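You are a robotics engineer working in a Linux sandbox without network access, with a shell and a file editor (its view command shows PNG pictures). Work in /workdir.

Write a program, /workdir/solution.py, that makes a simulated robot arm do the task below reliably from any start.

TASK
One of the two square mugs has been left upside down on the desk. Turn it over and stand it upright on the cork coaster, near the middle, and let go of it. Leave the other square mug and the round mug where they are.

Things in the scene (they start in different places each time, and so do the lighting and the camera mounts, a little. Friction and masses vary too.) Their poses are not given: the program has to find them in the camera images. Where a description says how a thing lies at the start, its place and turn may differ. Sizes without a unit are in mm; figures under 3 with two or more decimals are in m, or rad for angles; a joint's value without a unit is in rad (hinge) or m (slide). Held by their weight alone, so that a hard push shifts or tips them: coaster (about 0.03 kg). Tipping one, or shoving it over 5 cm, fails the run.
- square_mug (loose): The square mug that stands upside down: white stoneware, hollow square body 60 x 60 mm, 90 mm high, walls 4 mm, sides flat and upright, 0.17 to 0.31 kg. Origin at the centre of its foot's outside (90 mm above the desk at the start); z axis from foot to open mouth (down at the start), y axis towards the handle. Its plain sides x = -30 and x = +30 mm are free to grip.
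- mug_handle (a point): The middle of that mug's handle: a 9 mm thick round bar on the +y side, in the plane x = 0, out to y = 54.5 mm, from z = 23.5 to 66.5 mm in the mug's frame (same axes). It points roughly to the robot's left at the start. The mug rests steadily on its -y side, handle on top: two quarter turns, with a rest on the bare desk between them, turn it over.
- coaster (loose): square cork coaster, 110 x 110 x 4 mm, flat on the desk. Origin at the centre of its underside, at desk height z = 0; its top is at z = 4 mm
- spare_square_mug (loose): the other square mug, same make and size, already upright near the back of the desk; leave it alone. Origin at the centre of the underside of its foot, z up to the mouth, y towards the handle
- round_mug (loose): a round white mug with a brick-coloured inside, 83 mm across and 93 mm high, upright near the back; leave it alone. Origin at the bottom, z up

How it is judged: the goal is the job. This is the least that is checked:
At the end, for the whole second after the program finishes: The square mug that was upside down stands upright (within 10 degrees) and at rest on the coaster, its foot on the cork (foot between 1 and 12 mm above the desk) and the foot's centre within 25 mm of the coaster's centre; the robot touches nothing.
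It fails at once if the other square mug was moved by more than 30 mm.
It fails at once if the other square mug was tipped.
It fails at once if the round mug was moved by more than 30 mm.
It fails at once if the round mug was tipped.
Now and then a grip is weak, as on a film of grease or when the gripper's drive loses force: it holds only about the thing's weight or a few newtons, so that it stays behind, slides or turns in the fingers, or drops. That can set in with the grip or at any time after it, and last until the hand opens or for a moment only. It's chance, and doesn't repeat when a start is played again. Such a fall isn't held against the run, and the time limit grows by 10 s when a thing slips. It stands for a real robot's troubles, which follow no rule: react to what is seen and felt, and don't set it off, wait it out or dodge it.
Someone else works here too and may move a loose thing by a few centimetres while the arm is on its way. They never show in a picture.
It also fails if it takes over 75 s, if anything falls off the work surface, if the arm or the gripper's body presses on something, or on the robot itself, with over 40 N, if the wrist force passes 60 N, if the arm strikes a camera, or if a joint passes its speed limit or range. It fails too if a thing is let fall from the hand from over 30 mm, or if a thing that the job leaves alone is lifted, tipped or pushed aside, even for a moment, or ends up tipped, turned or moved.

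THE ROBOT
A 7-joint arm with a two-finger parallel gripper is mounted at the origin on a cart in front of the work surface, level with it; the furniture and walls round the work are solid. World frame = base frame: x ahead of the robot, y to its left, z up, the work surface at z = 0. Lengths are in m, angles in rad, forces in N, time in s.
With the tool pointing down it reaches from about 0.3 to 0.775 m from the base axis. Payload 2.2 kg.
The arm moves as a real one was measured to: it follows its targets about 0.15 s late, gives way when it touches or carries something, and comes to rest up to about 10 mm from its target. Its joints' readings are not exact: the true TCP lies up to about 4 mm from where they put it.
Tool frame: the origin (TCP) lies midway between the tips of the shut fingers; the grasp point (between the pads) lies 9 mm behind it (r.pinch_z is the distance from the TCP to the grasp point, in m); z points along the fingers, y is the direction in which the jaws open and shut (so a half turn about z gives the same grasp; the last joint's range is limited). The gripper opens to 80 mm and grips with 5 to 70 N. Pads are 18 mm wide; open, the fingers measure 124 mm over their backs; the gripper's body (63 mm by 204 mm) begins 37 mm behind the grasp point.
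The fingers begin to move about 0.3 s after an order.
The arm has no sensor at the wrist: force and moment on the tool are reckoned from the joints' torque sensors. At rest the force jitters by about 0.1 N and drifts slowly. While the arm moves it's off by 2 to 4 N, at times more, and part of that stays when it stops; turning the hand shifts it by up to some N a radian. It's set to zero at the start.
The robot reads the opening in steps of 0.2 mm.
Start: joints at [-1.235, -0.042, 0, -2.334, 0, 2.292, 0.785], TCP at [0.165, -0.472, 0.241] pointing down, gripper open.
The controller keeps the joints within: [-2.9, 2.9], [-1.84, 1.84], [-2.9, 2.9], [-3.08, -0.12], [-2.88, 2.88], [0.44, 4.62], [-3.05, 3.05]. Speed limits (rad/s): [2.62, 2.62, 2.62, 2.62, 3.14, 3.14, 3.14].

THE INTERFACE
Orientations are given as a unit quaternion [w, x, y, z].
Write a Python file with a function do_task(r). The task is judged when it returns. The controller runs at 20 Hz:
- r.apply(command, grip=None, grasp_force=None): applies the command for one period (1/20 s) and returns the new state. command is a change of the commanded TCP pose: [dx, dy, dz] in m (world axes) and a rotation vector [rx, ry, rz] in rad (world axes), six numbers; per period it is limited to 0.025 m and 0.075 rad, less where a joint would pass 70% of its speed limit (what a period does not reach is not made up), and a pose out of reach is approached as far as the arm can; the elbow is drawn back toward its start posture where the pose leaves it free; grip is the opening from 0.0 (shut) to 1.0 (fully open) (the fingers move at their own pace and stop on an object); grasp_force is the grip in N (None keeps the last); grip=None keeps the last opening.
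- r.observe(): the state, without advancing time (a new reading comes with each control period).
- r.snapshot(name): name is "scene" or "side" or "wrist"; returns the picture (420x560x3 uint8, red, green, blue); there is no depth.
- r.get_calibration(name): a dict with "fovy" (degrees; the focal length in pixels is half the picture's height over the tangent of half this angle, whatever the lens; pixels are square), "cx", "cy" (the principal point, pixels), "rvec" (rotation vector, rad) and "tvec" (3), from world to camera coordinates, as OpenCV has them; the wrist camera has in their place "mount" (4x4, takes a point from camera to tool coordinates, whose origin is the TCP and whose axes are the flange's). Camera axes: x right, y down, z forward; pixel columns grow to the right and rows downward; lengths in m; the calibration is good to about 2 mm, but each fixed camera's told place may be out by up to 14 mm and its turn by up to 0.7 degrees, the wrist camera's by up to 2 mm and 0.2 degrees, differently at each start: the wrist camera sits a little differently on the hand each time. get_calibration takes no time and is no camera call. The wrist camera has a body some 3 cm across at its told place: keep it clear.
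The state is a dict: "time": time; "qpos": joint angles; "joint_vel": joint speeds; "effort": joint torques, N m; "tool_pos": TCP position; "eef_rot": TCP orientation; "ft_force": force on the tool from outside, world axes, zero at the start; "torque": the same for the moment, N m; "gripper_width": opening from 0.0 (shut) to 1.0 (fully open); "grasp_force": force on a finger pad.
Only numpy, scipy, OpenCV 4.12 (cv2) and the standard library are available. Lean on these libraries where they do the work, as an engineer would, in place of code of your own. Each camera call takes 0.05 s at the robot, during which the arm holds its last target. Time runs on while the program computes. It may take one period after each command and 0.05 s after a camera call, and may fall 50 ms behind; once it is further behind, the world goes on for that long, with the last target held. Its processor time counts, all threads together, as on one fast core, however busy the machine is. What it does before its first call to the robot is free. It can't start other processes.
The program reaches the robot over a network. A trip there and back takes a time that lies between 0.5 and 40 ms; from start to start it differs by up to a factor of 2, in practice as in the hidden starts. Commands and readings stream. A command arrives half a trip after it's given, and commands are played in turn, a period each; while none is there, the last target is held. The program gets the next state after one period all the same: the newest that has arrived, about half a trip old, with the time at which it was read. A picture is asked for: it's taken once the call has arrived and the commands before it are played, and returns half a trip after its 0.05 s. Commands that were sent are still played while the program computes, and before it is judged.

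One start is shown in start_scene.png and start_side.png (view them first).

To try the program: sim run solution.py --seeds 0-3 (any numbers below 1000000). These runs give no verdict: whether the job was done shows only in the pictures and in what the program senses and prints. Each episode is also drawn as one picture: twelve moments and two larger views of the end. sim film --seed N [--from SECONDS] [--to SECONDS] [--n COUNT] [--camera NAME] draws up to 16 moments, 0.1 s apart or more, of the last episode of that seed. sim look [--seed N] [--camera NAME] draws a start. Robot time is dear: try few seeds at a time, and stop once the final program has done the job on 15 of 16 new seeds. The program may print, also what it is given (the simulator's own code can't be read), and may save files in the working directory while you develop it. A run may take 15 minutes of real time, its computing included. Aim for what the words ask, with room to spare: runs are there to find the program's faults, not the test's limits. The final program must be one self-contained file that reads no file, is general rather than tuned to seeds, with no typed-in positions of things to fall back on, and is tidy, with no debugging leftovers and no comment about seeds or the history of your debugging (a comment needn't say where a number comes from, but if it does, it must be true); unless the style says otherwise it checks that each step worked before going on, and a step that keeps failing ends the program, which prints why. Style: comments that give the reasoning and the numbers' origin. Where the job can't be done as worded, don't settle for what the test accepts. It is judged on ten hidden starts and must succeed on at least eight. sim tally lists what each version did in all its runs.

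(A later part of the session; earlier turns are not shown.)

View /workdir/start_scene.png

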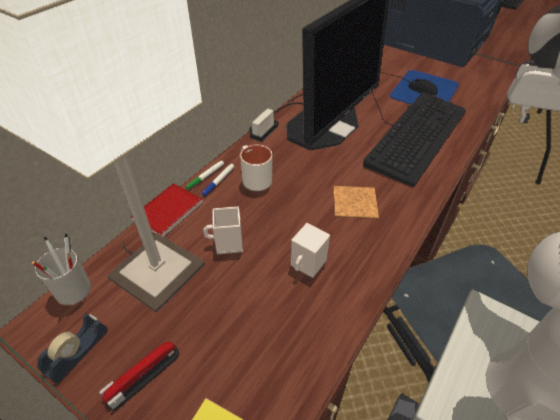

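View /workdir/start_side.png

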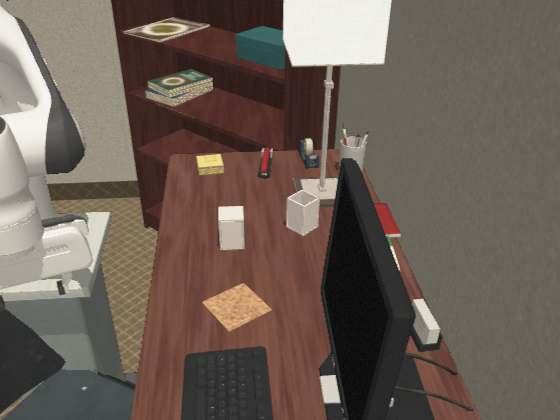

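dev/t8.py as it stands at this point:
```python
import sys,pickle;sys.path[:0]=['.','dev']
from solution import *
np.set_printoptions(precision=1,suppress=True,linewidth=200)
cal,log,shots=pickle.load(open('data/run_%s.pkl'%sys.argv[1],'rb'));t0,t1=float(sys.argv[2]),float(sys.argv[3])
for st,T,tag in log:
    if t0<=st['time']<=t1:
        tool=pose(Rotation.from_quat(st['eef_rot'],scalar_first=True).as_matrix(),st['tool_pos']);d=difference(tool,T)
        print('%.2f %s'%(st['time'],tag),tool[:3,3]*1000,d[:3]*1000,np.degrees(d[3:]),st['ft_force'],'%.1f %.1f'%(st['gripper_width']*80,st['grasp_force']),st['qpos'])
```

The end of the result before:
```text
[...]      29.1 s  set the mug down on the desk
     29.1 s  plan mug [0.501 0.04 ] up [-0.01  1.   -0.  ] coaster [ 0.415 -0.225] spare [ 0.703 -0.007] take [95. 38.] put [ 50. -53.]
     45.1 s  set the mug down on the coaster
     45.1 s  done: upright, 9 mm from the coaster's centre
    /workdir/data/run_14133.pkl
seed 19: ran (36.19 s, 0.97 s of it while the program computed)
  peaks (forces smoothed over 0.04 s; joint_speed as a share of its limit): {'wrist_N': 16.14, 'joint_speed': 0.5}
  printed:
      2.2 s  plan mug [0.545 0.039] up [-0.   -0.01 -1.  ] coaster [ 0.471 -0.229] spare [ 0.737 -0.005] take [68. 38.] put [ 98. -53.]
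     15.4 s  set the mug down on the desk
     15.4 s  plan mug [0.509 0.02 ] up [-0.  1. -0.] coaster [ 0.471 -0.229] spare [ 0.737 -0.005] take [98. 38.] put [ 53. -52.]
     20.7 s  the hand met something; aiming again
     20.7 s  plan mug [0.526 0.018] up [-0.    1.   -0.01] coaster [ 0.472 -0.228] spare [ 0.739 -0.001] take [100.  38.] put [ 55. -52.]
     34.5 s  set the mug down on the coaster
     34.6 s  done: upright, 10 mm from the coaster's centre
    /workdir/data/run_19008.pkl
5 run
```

```bash
cd /workdir; python3 dev/t8.py 19008 13 21 | cut -c1-145 | awk 'NR%2'; python3 dev/t8.py 1431 5 9 | cut -c1-145| awk 'NR%2'; python3 dev/show.py 1431 5 10.2; python3 dev/show.py 2834 20 30;python3 dev/show.py 2834 38 45; python3 dev/t8.py 2834 39.5 42.5 | cut -c1-145| awk 'NR%2';python3 dev/show.py 19008 14 23
```

```text
13.03 lower [513.2   4.5  46.1] [-2.  -0.2  6.1] [0.1 0.3 0.3] [-1.3  0.8 -4.1] 59.3 50.0 [-0.6  0.7  0.3 -2.   0.7  2.1 -1.7]
13.13 lower [514.1   4.9  43.6] [-1.2  0.1  6.6] [0.4 0.2 0.2] [-0.3  0.3 -2.8] 59.3 50.0 [-0.6  0.7  0.3 -2.   0.7  2.1 -1.7]
13.23 lower [514.6   5.2  41.2] [-0.7  0.5  7.2] [0.7 0.2 0.2] [ 1.8  0.6 -1.8] 59.3 50.0 [-0.6  0.7  0.4 -2.   0.7  2.1 -1.7]
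13.33 lower [514.8   5.5  39. ] [-0.5  0.8  8. ] [0.9 0.3 0.2] [ 0.5 -0.1 -4.2] 59.3 50.0 [-0.6  0.7  0.4 -2.   0.7  2.1 -1.7]
13.43 lower [515.1   5.9  37.8] [-0.1  1.2  9.8] [1.  0.2 0.3] [-0.2  0.2  0.6] 59.3 50.0 [-0.6  0.7  0.4 -2.   0.7  2.1 -1.8]
13.53 rest [515.4   5.9  37.7] [0.2 1.2 8.2] [1.1 0.1 0.3] [-2.   0.2  2.9] 59.3 50.0 [-0.6  0.7  0.4 -2.   0.7  2.1 -1.8]
13.63 rest [515.5   5.9  37.8] [0.3 1.1 8.3] [1.1 0.1 0.3] [-1.7  0.4 -0.8] 59.3 50.0 [-0.6  0.7  0.4 -2.   0.7  2.1 -1.8]
13.81 open [515.5   5.8  37.8] [0.3 1.1 8.3] [1.2 0.1 0.2] [-2.1  0.6 -1. ] 59.3 50.0 [-0.6  0.7  0.4 -2.   0.7  2.1 -1.8]
13.91 open [515.5   5.8  37.8] [0.3 1.1 8.3] [1.2 0.1 0.2] [-2.1  0.5 -0.6] 59.3 50.0 [-0.6  0.7  0.4 -2.   0.7  2.1 -1.8]
14.01 open [515.6   5.8  37.8] [0.3 1.1 8.3] [1.2 0.1 0.2] [-2.4  0.4 -0.8] 59.3 50.0 [-0.6  0.7  0.4 -2.   0.7  2.1 -1.8]
14.11 open [515.6   6.   37.7] [0.3 1.2 8.2] [1.3 0.1 0.2] [-1.3  0.7 -1.9] 64.1 0.0 [-0.6  0.7  0.4 -2.   0.7  2.1 -1.8]
14.21 open [515.6   6.3  37.4] [0.3 1.5 7.9] [1.3 0.1 0.2] [-1.1  0.5 -1.6] 73.3 0.0 [-0.6  0.7  0.4 -2.   0.7  2.1 -1.8]
14.31 open [515.7   6.4  37.2] [0.4 1.6 7.7] [1.4 0.1 0.2] [-0.4  0.9 -1.2] 79.2 0.0 [-0.6  0.7  0.4 -2.   0.7  2.1 -1.8]
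14.41 follow [515.8   6.4  37.3] [-5.7  0.2  0.7] [-0.9  0.9  0.9] [-0.3  0.9 -0.8] 79.9 0.0 [-0.6  0.7  0.4 -2.   0.7  2.1 -1.8]
14.51 follow [516.1   6.1  37.6] [-5.5  3.9 -2.8] [-0.8  0.8  0.8] [-1.   0.7 -1. ] 80.0 0.0 [-0.6  0.7  0.4 -2.   0.7  2.1 -1.8]
14.61 follow [517.3   4.3  38.2] [-4.4  8.7 -8.3] [-0.7  0.5  0.5] [-1.6  0.6 -2.9] 80.0 0.0 [-0.6  0.7  0.4 -2.   0.7  2.1 -1.8]
14.71 follow [520.3  -0.1  39.6] [ -1.7  13.4 -15.5] [-0.7  0.  -0.1] [-2.9  0.9 -2.4] 80.0 0.0 [-0.6  0.7  0.4 -2.   0.7  2.1 -1.8]
14.81 follow [524.4  -7.3  42.7] [  2.   17.4 -22.8] [-0.6 -0.6 -0.9] [ 0.6  1.1 -3.7] 80.0 0.0 [-0.6  0.7  0.4 -2.   0.7  2.1 -1.8]
14.91 follow [527.  -16.9  50.6] [  4.3  17.1 -23.6] [-0.2 -1.3 -1. ] [-0.8  1.5 -4.8] 80.0 0.0 [-0.6  0.7  0.4 -2.   0.7  2.1 -1.8]
15.01 follow [528.6 -28.2  61.9] [  5.7  12.4 -18.4] [-0.  -1.7 -1. ] [ 0.3  1.5 -4.1] 80.0 0.0 [-0.7  0.7  0.4 -2.   0.7  2.  -1.7]
15.11 follow [528.8 -37.9  72.3] [  5.8   6.6 -11.8] [ 0.  -1.8 -1. ] [ 1.6 -0.6 -3.2] 80.0 0.0 [-0.7  0.7  0.4 -2.   0.7  2.  -1.7]
15.21 follow [528.2 -43.6  78.9] [ 5.1  2.2 -6.4] [-0.  -1.8 -0.9] [ 0.1  0.2 -3.1] 80.0 0.0 [-0.7  0.6  0.4 -2.   0.7  2.  -1.7]
15.31 rest [527.6 -45.3  81.4] [ 4.5  0.5 -3.9] [-0.1 -1.7 -0.7] [ 0.9  0.4 -1.1] 80.0 0.0 [-0.7  0.6  0.4 -2.   0.7  2.  -1.7]
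15.71 follow [526.8 -45.2  81.5] [ 3.8  0.3 -3.8] [ 0.1 -1.5 -0.5] [ 1.   0.1 -1.4] 80.0 0.0 [-0.7  0.6  0.4 -2.   0.7  2.  -1.7]
15.81 follow [526.8 -45.2  81.5] [ 4.2 -1.8 -3.9] [ 1.7 -1.3 -0.5] [ 0.9  0.1 -1.7] 80.0 0.0 [-0.7  0.6  0.4 -2.   0.7  2.  -1.7]
15.91 follow [526.6 -45.2  81.3] [ 4.7 -5.9 -4.1] [ 4.9 -0.8 -0.4] [ 1.1  0.4 -2.1] 80.0 0.0 [-0.7  0.6  0.4 -2.   0.7  2.  -1.7]
16.01 follow [526.3 -43.4  81.9] [  5.5 -10.3  -3.8] [ 9.3  0.1 -0.1] [ 0.7  0.3 -5.8] 80.0 0.0 [-0.7  0.6  0.4 -2.   0.7  2.  -1.7]
16.11 follow [527.1 -38.6  81.4] [  7.9 -13.8  -4.4] [13.4  1.   0.2] [ 0.2 -0.9 -1.9] 80.0 0.0 [-0.7  0.6  0.4 -2.   0.7  2.  -1.7]
16.21 follow [528.1 -29.3  80.5] [ 10.6 -13.8  -5.7] [16.3  1.8  0.4] [-0.8 -2.9 -1.8] 80.0 0.0 [-0.6  0.6  0.4 -2.   0.6  2.1 -1.7]
16.31 follow [528.2 -16.2  80. ] [ 12.3 -10.   -6.4] [17.3  2.4  0.7] [ 1.  -2.3 -1.6] 80.0 0.0 [-0.6  0.5  0.4 -2.1  0.6  2.2 -1.6]
16.41 follow [526.4  -2.   80.5] [12.1 -4.5 -6.1] [16.8  2.8  1. ] [ 0.3  0.9 -3.8] 80.0 0.0 [-0.5  0.5  0.4 -2.1  0.5  2.3 -1.5]
16.51 follow [522.6   9.1  81. ] [ 9.6 -0.7 -5.8] [14.9  3.   1.2] [ 1.  -0.8 -1.3] 80.0 0.0 [-0.4  0.4  0.3 -2.2  0.4  2.4 -1.4]
16.61 follow [518.4  16.9  81.6] [ 6.6  0.4 -5.5] [12.9  3.   1.2] [ 1.8  1.4 -2.7] 80.0 0.0 [-0.3  0.4  0.3 -2.3  0.3  2.5 -1.3]
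16.71 follow [515.  22.  82.] [ 4.4 -0.7 -5.2] [11.7  3.1  1.1] [ 1.6 -0.1 -1. ] 80.0 0.0 [-0.2  0.4  0.2 -2.3  0.2  2.6 -1.1]
16.81 follow [512.6  26.1  82. ] [ 3.2 -3.  -5.4] [11.1  3.2  1. ] [-1.6 -0.6 -1.3] 80.0 0.0 [-0.1  0.3  0.2 -2.3  0.1  2.6 -1. ]
16.91 follow [510.8  30.8  81.7] [ 2.5 -4.6 -5.9] [10.7  3.3  0.8] [ 1.3 -1.8 -0.2] 80.0 0.0 [-0.1  0.3  0.1 -2.3 -0.1  2.6 -0.8]
17.01 follow [509.4  37.   81.4] [ 2.3 -5.  -6.3] [10.7  3.3  0.7] [ 0.7 -0.8 -1. ] 80.0 0.0 [ 0.   0.3  0.  -2.3 -0.2  2.6 -0.7]
17.11 follow [509.   44.9  81.5] [ 3.1 -4.3 -6.4] [11.5  2.8  0.8] [ 0.2 -0.5 -2.2] 80.0 0.0 [ 0.1  0.3 -0.  -2.3 -0.3  2.6 -0.5]
17.21 follow [505.7  53.2  81.6] [ 1.3 -3.5 -6.6] [12.6  2.5  0.9] [-0.5  1.4 -1.8] 80.0 0.0 [ 0.2  0.3 -0.1 -2.3 -0.5  2.6 -0.4]
17.31 follow [499.7  60.7  82.3] [-3.7 -2.1 -6.1] [12.2  2.5  0.9] [-0.3 -0.4 -2. ] 80.0 0.0 [ 0.3  0.3 -0.1 -2.3 -0.6  2.6 -0.2]
17.41 follow [495.4  67.9  84.9] [-7.2  0.9 -3.5] [10.2  2.2  0.8] [-1.4  0.9 -0.6] 80.0 0.0 [ 0.4  0.3 -0.1 -2.3 -0.7  2.5 -0.1]
17.51 follow [493.9  73.3  87.1] [-8.3  4.3 -1.4] [7.4 1.7 0.7] [-0.5  0.5 -3.2] 80.0 0.0 [ 0.4  0.3 -0.2 -2.3 -0.7  2.4 -0. ]
17.61 rest [494.3  75.6  87.6] [-7.9  6.3 -1. ] [4.6 1.1 0.5] [ 0.5 -1.2 -3.4] 80.0 0.0 [ 0.5  0.4 -0.2 -2.3 -0.8  2.4 -0. ]
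17.71 rest [495.9  75.   86.9] [-6.3  5.7 -1.6] [2.9 0.8 0.4] [-0.2 -0.3 -2. ] 80.0 0.0 [ 0.5  0.4 -0.2 -2.3 -0.8  2.4  0. ]
17.81 rest [497.7  72.7  86.5] [-4.5  3.4 -2. ] [2.4 0.7 0.2] [-1.2 -0.3 -1.7] 80.0 0.0 [ 0.5  0.4 -0.2 -2.3 -0.8  2.3  0. ]
17.91 rest [498.8  70.6  86.8] [-3.4  1.4 -1.7] [2.3 0.6 0.1] [-0.6  0.5 -1.8] 80.0 0.0 [ 0.5  0.4 -0.2 -2.3 -0.8  2.3  0. ]
18.01 rest [499.1  70.1  87.1] [-3.1  0.9 -1.4] [2.2 0.6 0. ] [-1.6 -0.2 -2.4] 80.0 0.0 [ 0.5  0.4 -0.2 -2.3 -0.8  2.3  0. ]
18.44 follow [499.2  70.8  87.4] [-3.2  2.2 -0.3] [2.2 0.5 0.1] [-0.5 -0.3 -2.6] 80.0 0.0 [ 0.5  0.4 -0.2 -2.3 -0.8  2.3  0. ]
18.54 follow [499.2  70.5  87.4] [-3.7  3.9  2.2] [2.2 0.5 0.1] [-1.1 -0.2 -2.5] 80.0 0.0 [ 0.5  0.4 -0.2 -2.3 -0.8  2.3  0. ]
18.64 follow [499.1  69.3  86.8] [-4.7  6.   6. ] [2.2 0.6 0. ] [-0.6  0.8 -1.4] 80.0 0.0 [ 0.5  0.4 -0.2 -2.3 -0.8  2.3  0. ]
18.74 follow [498.6  66.2  84.8] [-6.4  7.6  9.9] [ 1.9  0.7 -0.1] [0.2 1.5 0.2] 80.0 0.0 [ 0.5  0.4 -0.2 -2.3 -0.8  2.3  0. ]
18.84 follow [498.   61.3  81.1] [-8.6  8.5 13.7] [ 1.5  1.  -0.3] [ 0.4  0.5 -0.5] 80.0 0.0 [ 0.5  0.4 -0.2 -2.3 -0.8  2.3  0. ]
18.94 follow [497.9  55.3  75.9] [-10.2   8.4  16.1] [ 1.   1.2 -0.6] [-2.   2.5 -1.1] 80.0 0.0 [ 0.5  0.4 -0.2 -2.3 -0.8  2.3  0. ]
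19.04 follow [498.9  49.4  68.9] [-10.7   8.3  16.6] [ 0.7  1.3 -0.7] [1.3 0.5 1. ] 80.0 0.0 [ 0.5  0.4 -0.2 -2.3 -0.8  2.4  0. ]
19.14 follow [502.1  44.5  63. ] [-8.8  8.  16.6] [ 0.5  1.  -0.6] [-2.4  3.6 10.1] 80.0 6.4 [ 0.5  0.4 -0.3 -2.2 -0.8  2.4  0. ]
19.24 follow [506.9  41.8  62.6] [-4.9  8.7 20.5] [ 0.5  0.4 -0.5] [-1.6  5.9 10.4] 80.0 6.2 [ 0.5  0.5 -0.3 -2.2 -0.8  2.4  0.1]
19.34 follow [510.1  39.3  61.9] [-1.9  7.1  9.3] [ 0.5  0.  -0.4] [-1.5  7.5 14.3] 80.0 7.5 [ 0.5  0.5 -0.3 -2.2 -0.8  2.4  0.1]
19.44 follow [512.9  37.8  61.3] [1.2 3.6 5.8] [ 0.5 -0.4 -0.3] [-0.8  6.4 14.4] 80.0 7.8 [ 0.5  0.5 -0.3 -2.2 -0.8  2.4  0.1]
19.54 follow [514.3  37.6  61.1] [ 3.3 -0.4 -0.2] [ 0.5 -0.5 -0.2] [-0.9  4.5 12.2] 80.0 6.7 [ 0.5  0.5 -0.3 -2.2 -0.8  2.4  0.1]
19.64 follow [514.4  38.   61.2] [ 4.5 -5.8 -8.7] [ 0.4 -0.6 -0.1] [-0.9  1.5 10.7] 80.0 5.8 [ 0.5  0.5 -0.3 -2.2 -0.8  2.4  0.1]
19.74 follow [514.8  39.1  61.5] [  6.2 -12.5 -20. ] [ 0.4 -0.6  0.1] [-0.2 -1.7  7. ] 80.0 3.9 [ 0.5  0.5 -0.3 -2.2 -0.8  2.4  0.1]
19.84 follow [515.   42.7  62.7] [  8.  -17.5 -31.8] [ 0.4 -0.8  0.4] [-0.5 -2.  -0. ] 80.0 0.6 [ 0.5  0.5 -0.3 -2.2 -0.8  2.4  0.1]
19.94 follow [514.1  52.   66.9] [  8.5 -16.  -39.1] [ 0.6 -1.   0.6] [ 0.  -1.3 -1.9] 80.0 0.0 [ 0.5  0.5 -0.3 -2.2 -0.8  2.4  0.1]
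20.04 follow [513.   63.3  77.4] [  8.5 -10.4 -37.3] [ 0.5 -1.3  0.5] [-1.1  0.1 -5.1] 80.0 0.0 [ 0.6  0.4 -0.3 -2.2 -0.8  2.4  0.1]
20.14 follow [512.3  72.3  90.9] [  8.4  -5.3 -29.6] [ 0.4 -1.5  0.5] [ 1.4  2.1 -1.2] 80.0 0.0 [ 0.6  0.4 -0.3 -2.2 -0.8  2.3  0. ]
20.24 follow [511.8  77.3 102. ] [  8.4  -2.3 -21.4] [ 0.4 -1.6  0.4] [ 0.5  1.2 -1.8] 80.0 0.0 [ 0.6  0.4 -0.3 -2.2 -0.8  2.3  0. ]
20.34 rest [511.2  79.3 107.9] [  7.8  -0.5 -15.8] [ 0.4 -1.6  0.2] [-0.2  0.5 -2.7] 80.0 0.0 [ 0.6  0.4 -0.3 -2.2 -0.8  2.3  0. ]
20.44 rest [510.4  79.5 109. ] [  7.   -0.4 -14.8] [ 0.4 -1.5  0.2] [ 0.8  1.7 -2.7] 80.0 0.0 [ 0.6  0.4 -0.3 -2.2 -0.8  2.3  0. ]
20.54 rest [509.4  79.1 108.3] [  6.   -0.8 -15.4] [ 0.4 -1.3  0.1] [ 1.3  0.9 -3.6] 80.0 0.0 [ 0.6  0.4 -0.3 -2.2 -0.8  2.3  0. ]
5.03 rest [446.8 -68.1 100.7] [ 0.   0.3 -3.5] [ 0.8 -0.8 -0.2] [-0.7  1.3 -2.6] 80.0 0.0 [-0.   0.4  0.1 -2.2 -0.7  2.   0.3]
5.13 rest [446.8 -68.6 100.9] [ 0.1 -0.2 -3.3] [ 0.6 -0.8 -0.1] [-0.4  2.  -2.5] 80.0 0.0 [ 0.   0.4  0.1 -2.2 -0.7  2.   0.3]
5.56 follow [447.1 -69.3 101.7] [ 0.1 -0.9 -2.5] [ 0.  -0.8  0.1] [ 1.   2.2 -0.2] 80.0 0.0 [ 0.   0.4  0.  -2.2 -0.7  2.   0.3]
5.66 follow [447.1 -69.5 101.7] [-2.4 -1.1 -2.4] [ 0.1 -0.7  0.1] [ 1.1  2.5 -0.3] 80.0 0.0 [ 0.   0.4  0.  -2.2 -0.7  2.   0.3]
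5.76 follow [447.6 -69.9 102.1] [-6.9 -1.5 -1.8] [ 0.3 -0.7  0.1] [ 0.5  2.3 -0.9] 80.0 0.0 [ 0.   0.4  0.  -2.2 -0.7  2.   0.3]
5.86 follow [450.2 -70.1 103.6] [-11.2  -1.5  -0.1] [ 0.5 -0.9  0.1] [-0.7  3.3 -2. ] 80.0 0.0 [ 0.   0.4  0.  -2.2 -0.7  2.   0.3]
5.96 follow [455.3 -69.8 105.7] [-10.6  -1.2   2.1] [ 0.5 -1.4  0.2] [-1.   1.7 -0.9] 80.0 0.0 [ 0.1  0.4  0.  -2.2 -0.7  2.   0.3]
6.06 follow [461.3 -69.5 106.5] [-6.1 -0.9  2.9] [ 0.5 -1.7  0.3] [ 0.5  3.5 -1.2] 80.0 0.0 [ 0.1  0.4  0.  -2.2 -0.7  2.   0.3]
6.16 rest [465.4 -69.5 105.4] [-2.  -0.9  1.8] [ 0.4 -1.8  0.3] [-1.3  2.5 -1.2] 80.0 0.0 [ 0.1  0.4 -0.  -2.2 -0.7  2.   0.3]
6.26 rest [466.7 -69.7 103.7] [-0.7 -1.1  0.1] [ 0.3 -1.7  0.3] [-1.5  2.  -0.9] 80.0 0.0 [ 0.1  0.4 -0.  -2.2 -0.7  2.   0.3]
6.36 rest [466.9 -69.8 102.8] [-0.5 -1.2 -0.8] [ 0.2 -1.6  0.2] [-2.1  1.8 -0.5] 80.0 0.0 [ 0.1  0.4 -0.  -2.2 -0.7  2.   0.3]
6.65 follow [467.1 -69.7 103.3] [-0.6 -0.9 -0.2] [ 0.  -1.6  0.6] [-1.4  2.3 -1.6] 80.0 0.0 [ 0.1  0.4 -0.  -2.2 -0.7  2.   0.3]
6.75 follow [467.  -69.8 103.4] [-1.3 -0.7 -0.2] [-0.  -1.7  1.6] [-1.2  1.8 -1.7] 80.0 0.0 [ 0.1  0.4 -0.  -2.2 -0.7  2.   0.3]
6.85 follow [467.2 -70.  103.7] [-2.2 -0.3 -0. ] [-0.  -1.9  3. ] [-2.1  2.1 -1.5] 80.0 0.0 [ 0.1  0.4 -0.  -2.2 -0.7  2.   0.3]
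6.95 follow [468.  -70.6 104.1] [-2.8 -0.2  0.3] [ 0.  -2.2  4.2] [-0.8  2.   0.8] 80.0 0.0 [ 0.1  0.4 -0.1 -2.2 -0.6  2.   0.3]
7.05 follow [469.2 -71.8 104.8] [-2.6 -0.9  0.9] [ 0.1 -2.3  3.9] [-0.6  1.7 -2.7] 80.0 0.0 [ 0.1  0.4 -0.1 -2.1 -0.6  2.   0.3]
7.15 follow [470.7 -73.  105. ] [-1.5 -1.9  1. ] [ 0.2 -2.2  2.8] [ 0.7  1.9 -1.8] 80.0 0.0 [ 0.1  0.4 -0.1 -2.1 -0.6  1.9  0.3]
7.25 follow [472.  -73.7 104.4] [-0.1 -2.3  0.6] [ 0.4 -2.1  1.5] [ 0.   1.2 -2.4] 80.0 0.0 [ 0.1  0.4 -0.1 -2.1 -0.6  1.9  0.3]
7.35 follow [472.6 -73.6 103.4] [ 1.4 -1.   1.2] [ 0.4 -1.9  0.8] [ 0.1  1.1 -2.7] 80.0 0.0 [ 0.1  0.4 -0.1 -2.1 -0.6  1.9  0.3]
7.45 follow [472.3 -73.4 102.3] [3.1 1.6 3.3] [ 0.4 -1.8  0.6] [-0.5  3.3 -1.4] 80.0 0.0 [ 0.1  0.4 -0.1 -2.1 -0.6  1.9  0.3]
7.55 follow [471.3 -74.5 101. ] [5.2 4.1 6.7] [ 0.2 -1.6  0.5] [-0.2  1.9 -0.9] 80.0 0.0 [ 0.1  0.5 -0.1 -2.1 -0.6  1.9  0.3]
7.65 follow [469.4 -77.4  98.5] [ 7.3  6.1 10.5] [ 0.  -1.2  0.3] [ 0.4  3.2 -1.4] 80.0 0.0 [ 0.1  0.5 -0.1 -2.1 -0.6  1.9  0.3]
7.75 follow [465.  -81.7  94.4] [ 7.3  7.2 13.5] [-0.3 -0.6 -0.1] [ 0.7  3.  -0.6] 80.0 0.0 [ 0.1  0.5 -0.1 -2.1 -0.6  1.9  0.3]
7.85 follow [459.4 -86.7  88.4] [ 6.2  7.6 14.6] [-0.4  0.1 -0.5] [ 2.5  1.3 -0.2] 80.0 0.0 [ 0.1  0.5 -0.1 -2.1 -0.6  1.9  0.3]
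7.95 follow [454.2 -91.6  80.9] [ 5.1  7.5 13.4] [-0.3  0.3 -0.8] [ 2.1  3.4 -0.6] 80.0 0.0 [ 0.1  0.5 -0.1 -2.1 -0.6  2.   0.3]
8.05 follow [449.3 -96.4  73.5] [ 3.2  6.4 10.7] [-0.1  0.5 -1. ] [-0.1  3.  -2.1] 80.0 0.0 [ 0.1  0.5 -0.1 -2.1 -0.6  2.   0.3]
8.15 follow [ 445.4 -100.4   67.4] [1.3 4.8 7.7] [ 0.1  0.6 -1.2] [-1.2  2.  -2.4] 80.0 0.0 [ 0.1  0.5 -0.2 -2.1 -0.6  2.   0.3]
8.25 follow [ 442.7 -103.1   63.2] [-0.4  3.3  5.1] [ 0.2  0.5 -1.3] [ 1.5  2.7 -0. ] 80.0 0.0 [ 0.1  0.5 -0.2 -2.1 -0.6  2.   0.3]
8.35 rest [ 441.3 -104.8   60.8] [-1.7  1.8  2.9] [ 0.3  0.5 -1.4] [ 0.4  3.4 -0.1] 80.0 0.0 [ 0.1  0.5 -0.2 -2.1 -0.6  2.   0.3]
8.45 rest [ 440.9 -105.5   60. ] [-2.1  1.1  2.1] [ 0.4  0.4 -1.4] [-1.1  3.7 -1.4] 80.0 0.0 [ 0.1  0.5 -0.2 -2.2 -0.6  2.   0.3]
8.55 settle [ 441.2 -105.5   60. ] [-1.8  1.1  2.1] [ 0.4  0.3 -1.4] [-1.1  3.6 -1.5] 80.0 0.0 [ 0.1  0.5 -0.2 -2.2 -0.6  2.   0.3]
8.65 rest [ 441.9 -105.3   59.8] [-1.1  1.3  1.9] [ 0.4  0.2 -1.1] [-2.5  3.6 -0.9] 80.0 0.0 [ 0.1  0.5 -0.2 -2.2 -0.6  2.   0.3]
8.75 rest [ 442.8 -105.4   59. ] [-0.2  1.1  1.1] [ 0.3 -0.  -0.5] [-0.2  2.9  0.4] 80.0 0.0 [ 0.2  0.5 -0.2 -2.2 -0.6  2.   0.3]
8.85 rest [ 442.8 -105.5   58.4] [-0.2  1.1  0.5] [ 0.2 -0.1 -0.2] [ 0.1  3.4 -0.4] 80.0 0.0 [ 0.2  0.5 -0.2 -2.2 -0.6  2.   0.3]
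5.25 look_round w80.0 f0  M [ 438.4 -117.2   46. ] hit 450 miss 0 seen 582 d 3.4 9.9 low 0.8 tilt 0.2 ev 0.000 C [ 387.  -303.     2.3] hit 290 miss 12 seen 303 d 1.2 0.9
6.42 look_round w80.0 f0  M [ 436.2 -114.7   46.3] hit 413 miss 24 seen 606 d 3.5 2.0 low 1.0 tilt 0.5 ev 0.000 C [ 386.7 -302.9    2.2] hit 380 miss 7 seen 388 d 0.4 0.5
8.96 grasp w80.0 f0  M [ 437.3 -117.2   45. ] hit 492 miss 0 seen 639 d 3.0 8.0 low -0.1 tilt 0.1 ev 0.000
10.07 look_round w80.0 f0  M [ 437.5 -117.6   46.1] hit 473 miss 0 seen 579 d 16.1 3.0 low 0.9 tilt 0.2 ev 0.000 C [ 386.4 -303.1    2.5] hit 451 miss 5 seen 457 d 0.6 0.4
5.6 follow | 6.1 rest | 6.6 follow | 8.3 rest | 8.5 settle | 8.7 rest | 9.0 follow | 9.9 rest
21.18 grasp w80.0 f0  M [471.   62.7  30.7] hit 508 miss 2 seen 677 d 4.1 4.2 low -0.2 tilt 1.2 ev 0.301
21.90 grasp w59.3 f50  M [471.4  61.   29.8] hit 414 miss 0 seen 576 d 1.9 2.9 low -1.6 tilt 1.6 ev 0.283
22.02 glance w59.7 f10  M [471.5  60.7  29.8] hit 409 miss 0 seen 589 d 0.3 0.4 low -1.8 tilt 1.8 ev 0.286
22.49 glance w59.7 f10  M [474.7  61.4  31.5] hit 412 miss 0 seen 647 d 1.2 0.4 low -0.1 tilt 1.7 ev 0.284
23.06 glance w59.5 f10  M [480.2  65.2  31. ] hit 486 miss 5 seen 665 d 11.4 6.0 low -4.4 tilt 7.0 ev 0.311
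23.12 measure_grip w59.5 f10  M [480.5  65.2  31. ] hit 611 miss 6 seen 946 d 13.2 7.9 low -4.4 tilt 6.9 ev 0.305
24.98 look_round w80.0 f0  M [482.3  64.1  29.5] hit 528 miss 0 seen 542 d 2.2 1.8 low -1.1 tilt 0.8 ev 0.241 C [ 556.4 -304.9    5. ] hit 421 miss 1 seen 438 d 3.4 0.3
26.06 look_round w80.0 f0  M [482.8  65.   29.8] hit 586 miss 0 seen 609 d 15.5 20.0 low -0.9 tilt 0.8 ev 0.169 C [ 558.  -304.5    4.7] hit 344 miss 27 seen 392 d 3.2 0.1
28.03 grasp w80.0 f0  M [476.8  67.3  31.4] hit 446 miss 28 seen 639 d 6.6 7.0 low 0.4 tilt 1.5 ev 0.257
29.36 look_round w80.0 f0  M [482.1  64.3  29.3] hit 583 miss 0 seen 598 d 1.2 0.9 low -1.4 tilt 0.9 ev 0.275 C [ 556.6 -304.8    4.7] hit 393 miss 2 seen 407 d 3.0 0.2
20.5 rest | 20.7 settle | 20.8 rest | 21.2 close | 21.9 follow | 22.7 rest | 23.3 open | 23.9 follow | 24.8 rest | 25.3 follow | 25.8 rest | 26.3 follow | 27.4 rest | 27.6 settle | 27.7 rest | 28.1 follow | 29.0 rest | 29.7 follow
38.14 glance w59.3 f50  M [491.7 -38.3  66.3] hit 640 miss 0 seen 678 d 0.0 0.0 low 18.9 tilt 3.5 ev 0.983
38.61 glance w59.3 f50  M [ 508.3 -111.7   68.2] hit 636 miss 0 seen 678 d 0.0 0.0 low 21.3 tilt 3.0 ev 0.960
39.08 glance w59.3 f50  M [ 526.2 -188.4   68.3] hit 627 miss 0 seen 678 d 0.0 0.1 low 21.9 tilt 2.4 ev 0.940
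39.55 glance w59.3 f50  M [ 544.5 -267.    68.2] hit 621 miss 0 seen 678 d 0.1 0.1 low 22.1 tilt 2.0 ev 0.930
40.27 glance w59.3 f50  M [ 555.9 -300.6   66.6] hit 611 miss 0 seen 678 d 0.0 0.1 low 20.9 tilt 1.1 ev 0.900
40.33 deliver w59.3 f50  C [ 553.7 -303.     1.4] hit 187 miss 19 seen 206 d 3.9 0.3
41.65 glance w59.3 f50  M [ 558.9 -305.8   48.2] hit 610 miss 0 seen 677 d 0.0 0.1 low 2.8 tilt 0.5 ev 0.940
43.57 look_round w80.0 f0  M [ 559.3 -306.    46.8] hit 583 miss 0 seen 600 d 1.9 3.3 low 1.2 tilt 1.0 ev 0.869 C [ 548.1 -297.3    0.9] hit 465 miss 4 seen 490 d 8.0 0.1
39.9 rest | 40.5 lower | 41.5 rest | 41.7 open | 42.3 follow | 43.2 rest
39.60 follow [ 541.  -285.2   78.2] [-6.8 15.4  0.7] [-1.4 -1.   4.9] [-3.2 -0.7 -2.6] 59.3 49.9 [-0.9  0.6  0.2 -2.   1.2  2.2 -1.6]
39.70 follow [ 542.2 -294.4   77.3] [-7.5 15.  -0.3] [-1.1 -1.   4.9] [-4.8 -1.7 -1.5] 59.3 49.9 [-0.9  0.6  0.2 -1.9  1.2  2.2 -1.6]
39.80 follow [ 544.3 -300.8   76. ] [-6.2 13.  -1.7] [-1.  -0.8  4.3] [-3.2 -0.2 -0.5] 59.3 49.9 [-0.9  0.6  0.2 -1.9  1.2  2.2 -1.6]
39.90 rest [ 546.9 -306.5   75.8] [-3.8  7.8 -1.9] [-1.  -0.7  3.3] [-4.5  0.4  0.6] 59.3 49.9 [-0.9  0.7  0.2 -1.9  1.2  2.3 -1.6]
40.00 rest [ 548.4 -309.7   76. ] [-2.3  4.7 -1.7] [-0.9 -0.6  2.7] [-3.2 -0.3 -1.2] 59.3 49.9 [-0.9  0.7  0.2 -1.9  1.2  2.3 -1.6]
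40.10 rest [ 549.1 -310.3   76.1] [-1.6  4.  -1.6] [-0.7 -0.7  2.4] [-3.7 -1.  -1. ] 59.3 49.9 [-0.9  0.7  0.2 -1.9  1.2  2.3 -1.6]
40.20 rest [ 549.7 -310.2   76.2] [-1.   4.1 -1.5] [-0.6 -0.8  2.2] [-3.5 -1.9 -1. ] 59.3 49.9 [-0.9  0.7  0.2 -1.9  1.2  2.3 -1.6]
40.58 lower [ 550.6 -310.7   76.7] [-0.1  3.7  2. ] [-0.4 -1.   1.8] [-3.5 -2.  -1.9] 59.3 49.9 [-0.9  0.7  0.2 -1.9  1.2  2.3 -1.6]
40.67 lower [ 550.5 -311.    75.9] [-0.2  3.3  4.2] [-0.4 -0.9  1.7] [-2.9 -2.2 -1.5] 59.3 49.9 [-0.9  0.7  0.2 -1.9  1.2  2.3 -1.6]
40.77 lower [ 550.2 -311.4   73.3] [-0.5  2.9  4.6] [-0.4 -0.6  1.3] [-2.4 -2.5 -0.2] 59.3 49.9 [-0.9  0.7  0.2 -1.9  1.2  2.3 -1.6]
40.88 lower [ 549.6 -311.8   69.7] [-1.1  2.5  4. ] [-0.3 -0.3  0.9] [-2.2 -0.9  1. ] 59.3 49.9 [-0.9  0.7  0.2 -1.9  1.2  2.3 -1.6]
40.98 lower [ 549.4 -312.4   66.3] [-1.3  2.   3.6] [-0.2 -0.1  0.5] [-1.8  0.2 -1.3] 59.3 49.9 [-0.9  0.7  0.2 -1.9  1.2  2.3 -1.6]
41.08 lower [ 549.6 -313.1   63.4] [-1.1  1.2  3.7] [-0.1 -0.   0.1] [-1.3 -1.  -1.8] 59.3 49.9 [-0.9  0.7  0.3 -1.9  1.2  2.3 -1.6]
41.17 lower [ 550.1 -313.8   60.6] [-0.6  0.6  3.9] [ 0.   0.  -0.1] [-3.4 -0.7  0.6] 59.3 49.9 [-0.9  0.7  0.3 -1.9  1.2  2.3 -1.6]
41.27 lower [ 550.6 -314.2   57.8] [-0.1  0.1  4.1] [ 0.2  0.  -0.4] [-3.6 -1.2 -0.8] 59.3 49.9 [-0.9  0.7  0.3 -1.9  1.2  2.3 -1.6]
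41.38 lower [ 552.  -314.6   57.6] [ 1.3 -0.3  6.9] [ 0.3 -0.2 -0.5] [-4.1 -0.1  5. ] 59.3 49.9 [-1.   0.7  0.3 -1.9  1.2  2.3 -1.6]
41.48 rest [ 552.6 -314.9   57.6] [ 1.9 -0.6  5.4] [ 0.5 -0.3 -0.6] [-5.4 -0.2  6.4] 59.3 49.9 [-1.   0.7  0.3 -1.9  1.2  2.3 -1.6]
41.58 rest [ 552.8 -315.1   57.8] [ 2.1 -0.8  5.6] [ 0.6 -0.5 -0.7] [-5.   0.3  5.1] 59.3 49.9 [-1.   0.7  0.3 -1.9  1.2  2.3 -1.6]
41.75 open [ 552.8 -315.2   57.8] [ 2.1 -0.8  5.6] [ 0.6 -0.5 -0.6] [-5.3  1.   4.9] 59.3 49.9 [-1.   0.7  0.3 -1.9  1.2  2.3 -1.6]
41.85 open [ 552.8 -315.2   57.8] [ 2.1 -0.8  5.6] [ 0.6 -0.6 -0.5] [-5.1  0.8  5. ] 59.3 49.9 [-1.   0.7  0.3 -1.9  1.2  2.3 -1.6]
41.95 open [ 552.9 -315.2   57.8] [ 2.2 -0.8  5.6] [ 0.5 -0.6 -0.5] [-5.2  0.8  4.6] 59.3 49.9 [-1.   0.7  0.3 -1.9  1.2  2.3 -1.6]
42.05 open [ 552.9 -315.2   57. ] [ 2.3 -0.9  4.8] [ 0.4 -0.6 -0.5] [-4.8 -0.2  1.2] 64.1 0.0 [-1.   0.7  0.3 -1.9  1.2  2.3 -1.6]
42.15 open [ 552.7 -314.9   55. ] [ 2.  -0.6  2.8] [ 0.4 -0.5 -0.5] [-4.7  0.2  1. ] 73.3 0.0 [-1.   0.7  0.3 -1.9  1.2  2.4 -1.6]
42.25 open [ 552.8 -314.9   54.1] [ 2.1 -0.6  1.9] [ 0.4 -0.5 -0.5] [-3.9 -0.5  1.5] 79.2 0.0 [-1.   0.7  0.3 -1.9  1.2  2.4 -1.6]
42.35 follow [ 553.  -315.1   54.2] [-2.3  4.4  0.6] [-0.3 -0.3  0.7] [-3.9 -0.7  1.8] 79.9 0.0 [-1.   0.7  0.3 -1.9  1.2  2.4 -1.6]
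42.45 follow [ 552.9 -315.6   54.7] [ 1.   6.  -2.6] [-0.3 -0.3  0.6] [-2.7  0.4  1.3] 80.0 0.0 [-1.   0.7  0.3 -1.9  1.2  2.4 -1.6]
15.43 look_round w80.0 f0  M [509.4  19.6  27.2] hit 574 miss 0 seen 574 d 3.1 0.2 low -3.0 tilt 0.2 ev 0.000 C [ 470.7 -228.8    2. ] hit 265 miss 0 seen 265 d 0.5 0.1
18.07 look_round w80.0 f0  M [514.  20.  29.] hit 572 miss 0 seen 599 d 3.6 0.6 low -1.5 tilt 0.6 ev 0.160 C [ 472.1 -228.2    1.7] hit 397 miss 0 seen 401 d 1.6 1.0
20.67 look_round w80.0 f0  M [525.7  17.7  29.1] hit 529 miss 0 seen 548 d 4.5 1.9 low -1.4 tilt 0.5 ev 0.166 C [ 472.2 -228.3    1.9] hit 400 miss 0 seen 400 d 0.1 0.2
22.43 look_round w80.0 f0  M [525.5  17.5  28.9] hit 619 miss 0 seen 638 d 40.6 9.9 low -1.6 tilt 0.7 ev 0.244 C [ 471.8 -228.2    2. ] hit 299 miss 0 seen 299 d 0.4 0.0
14.4 follow | 15.3 rest | 15.7 follow | 17.6 rest | 18.4 follow | 20.3 rest | 21.0 follow | 21.6 rest | 22.0 settle | 22.1 rest | 22.7 follow
```

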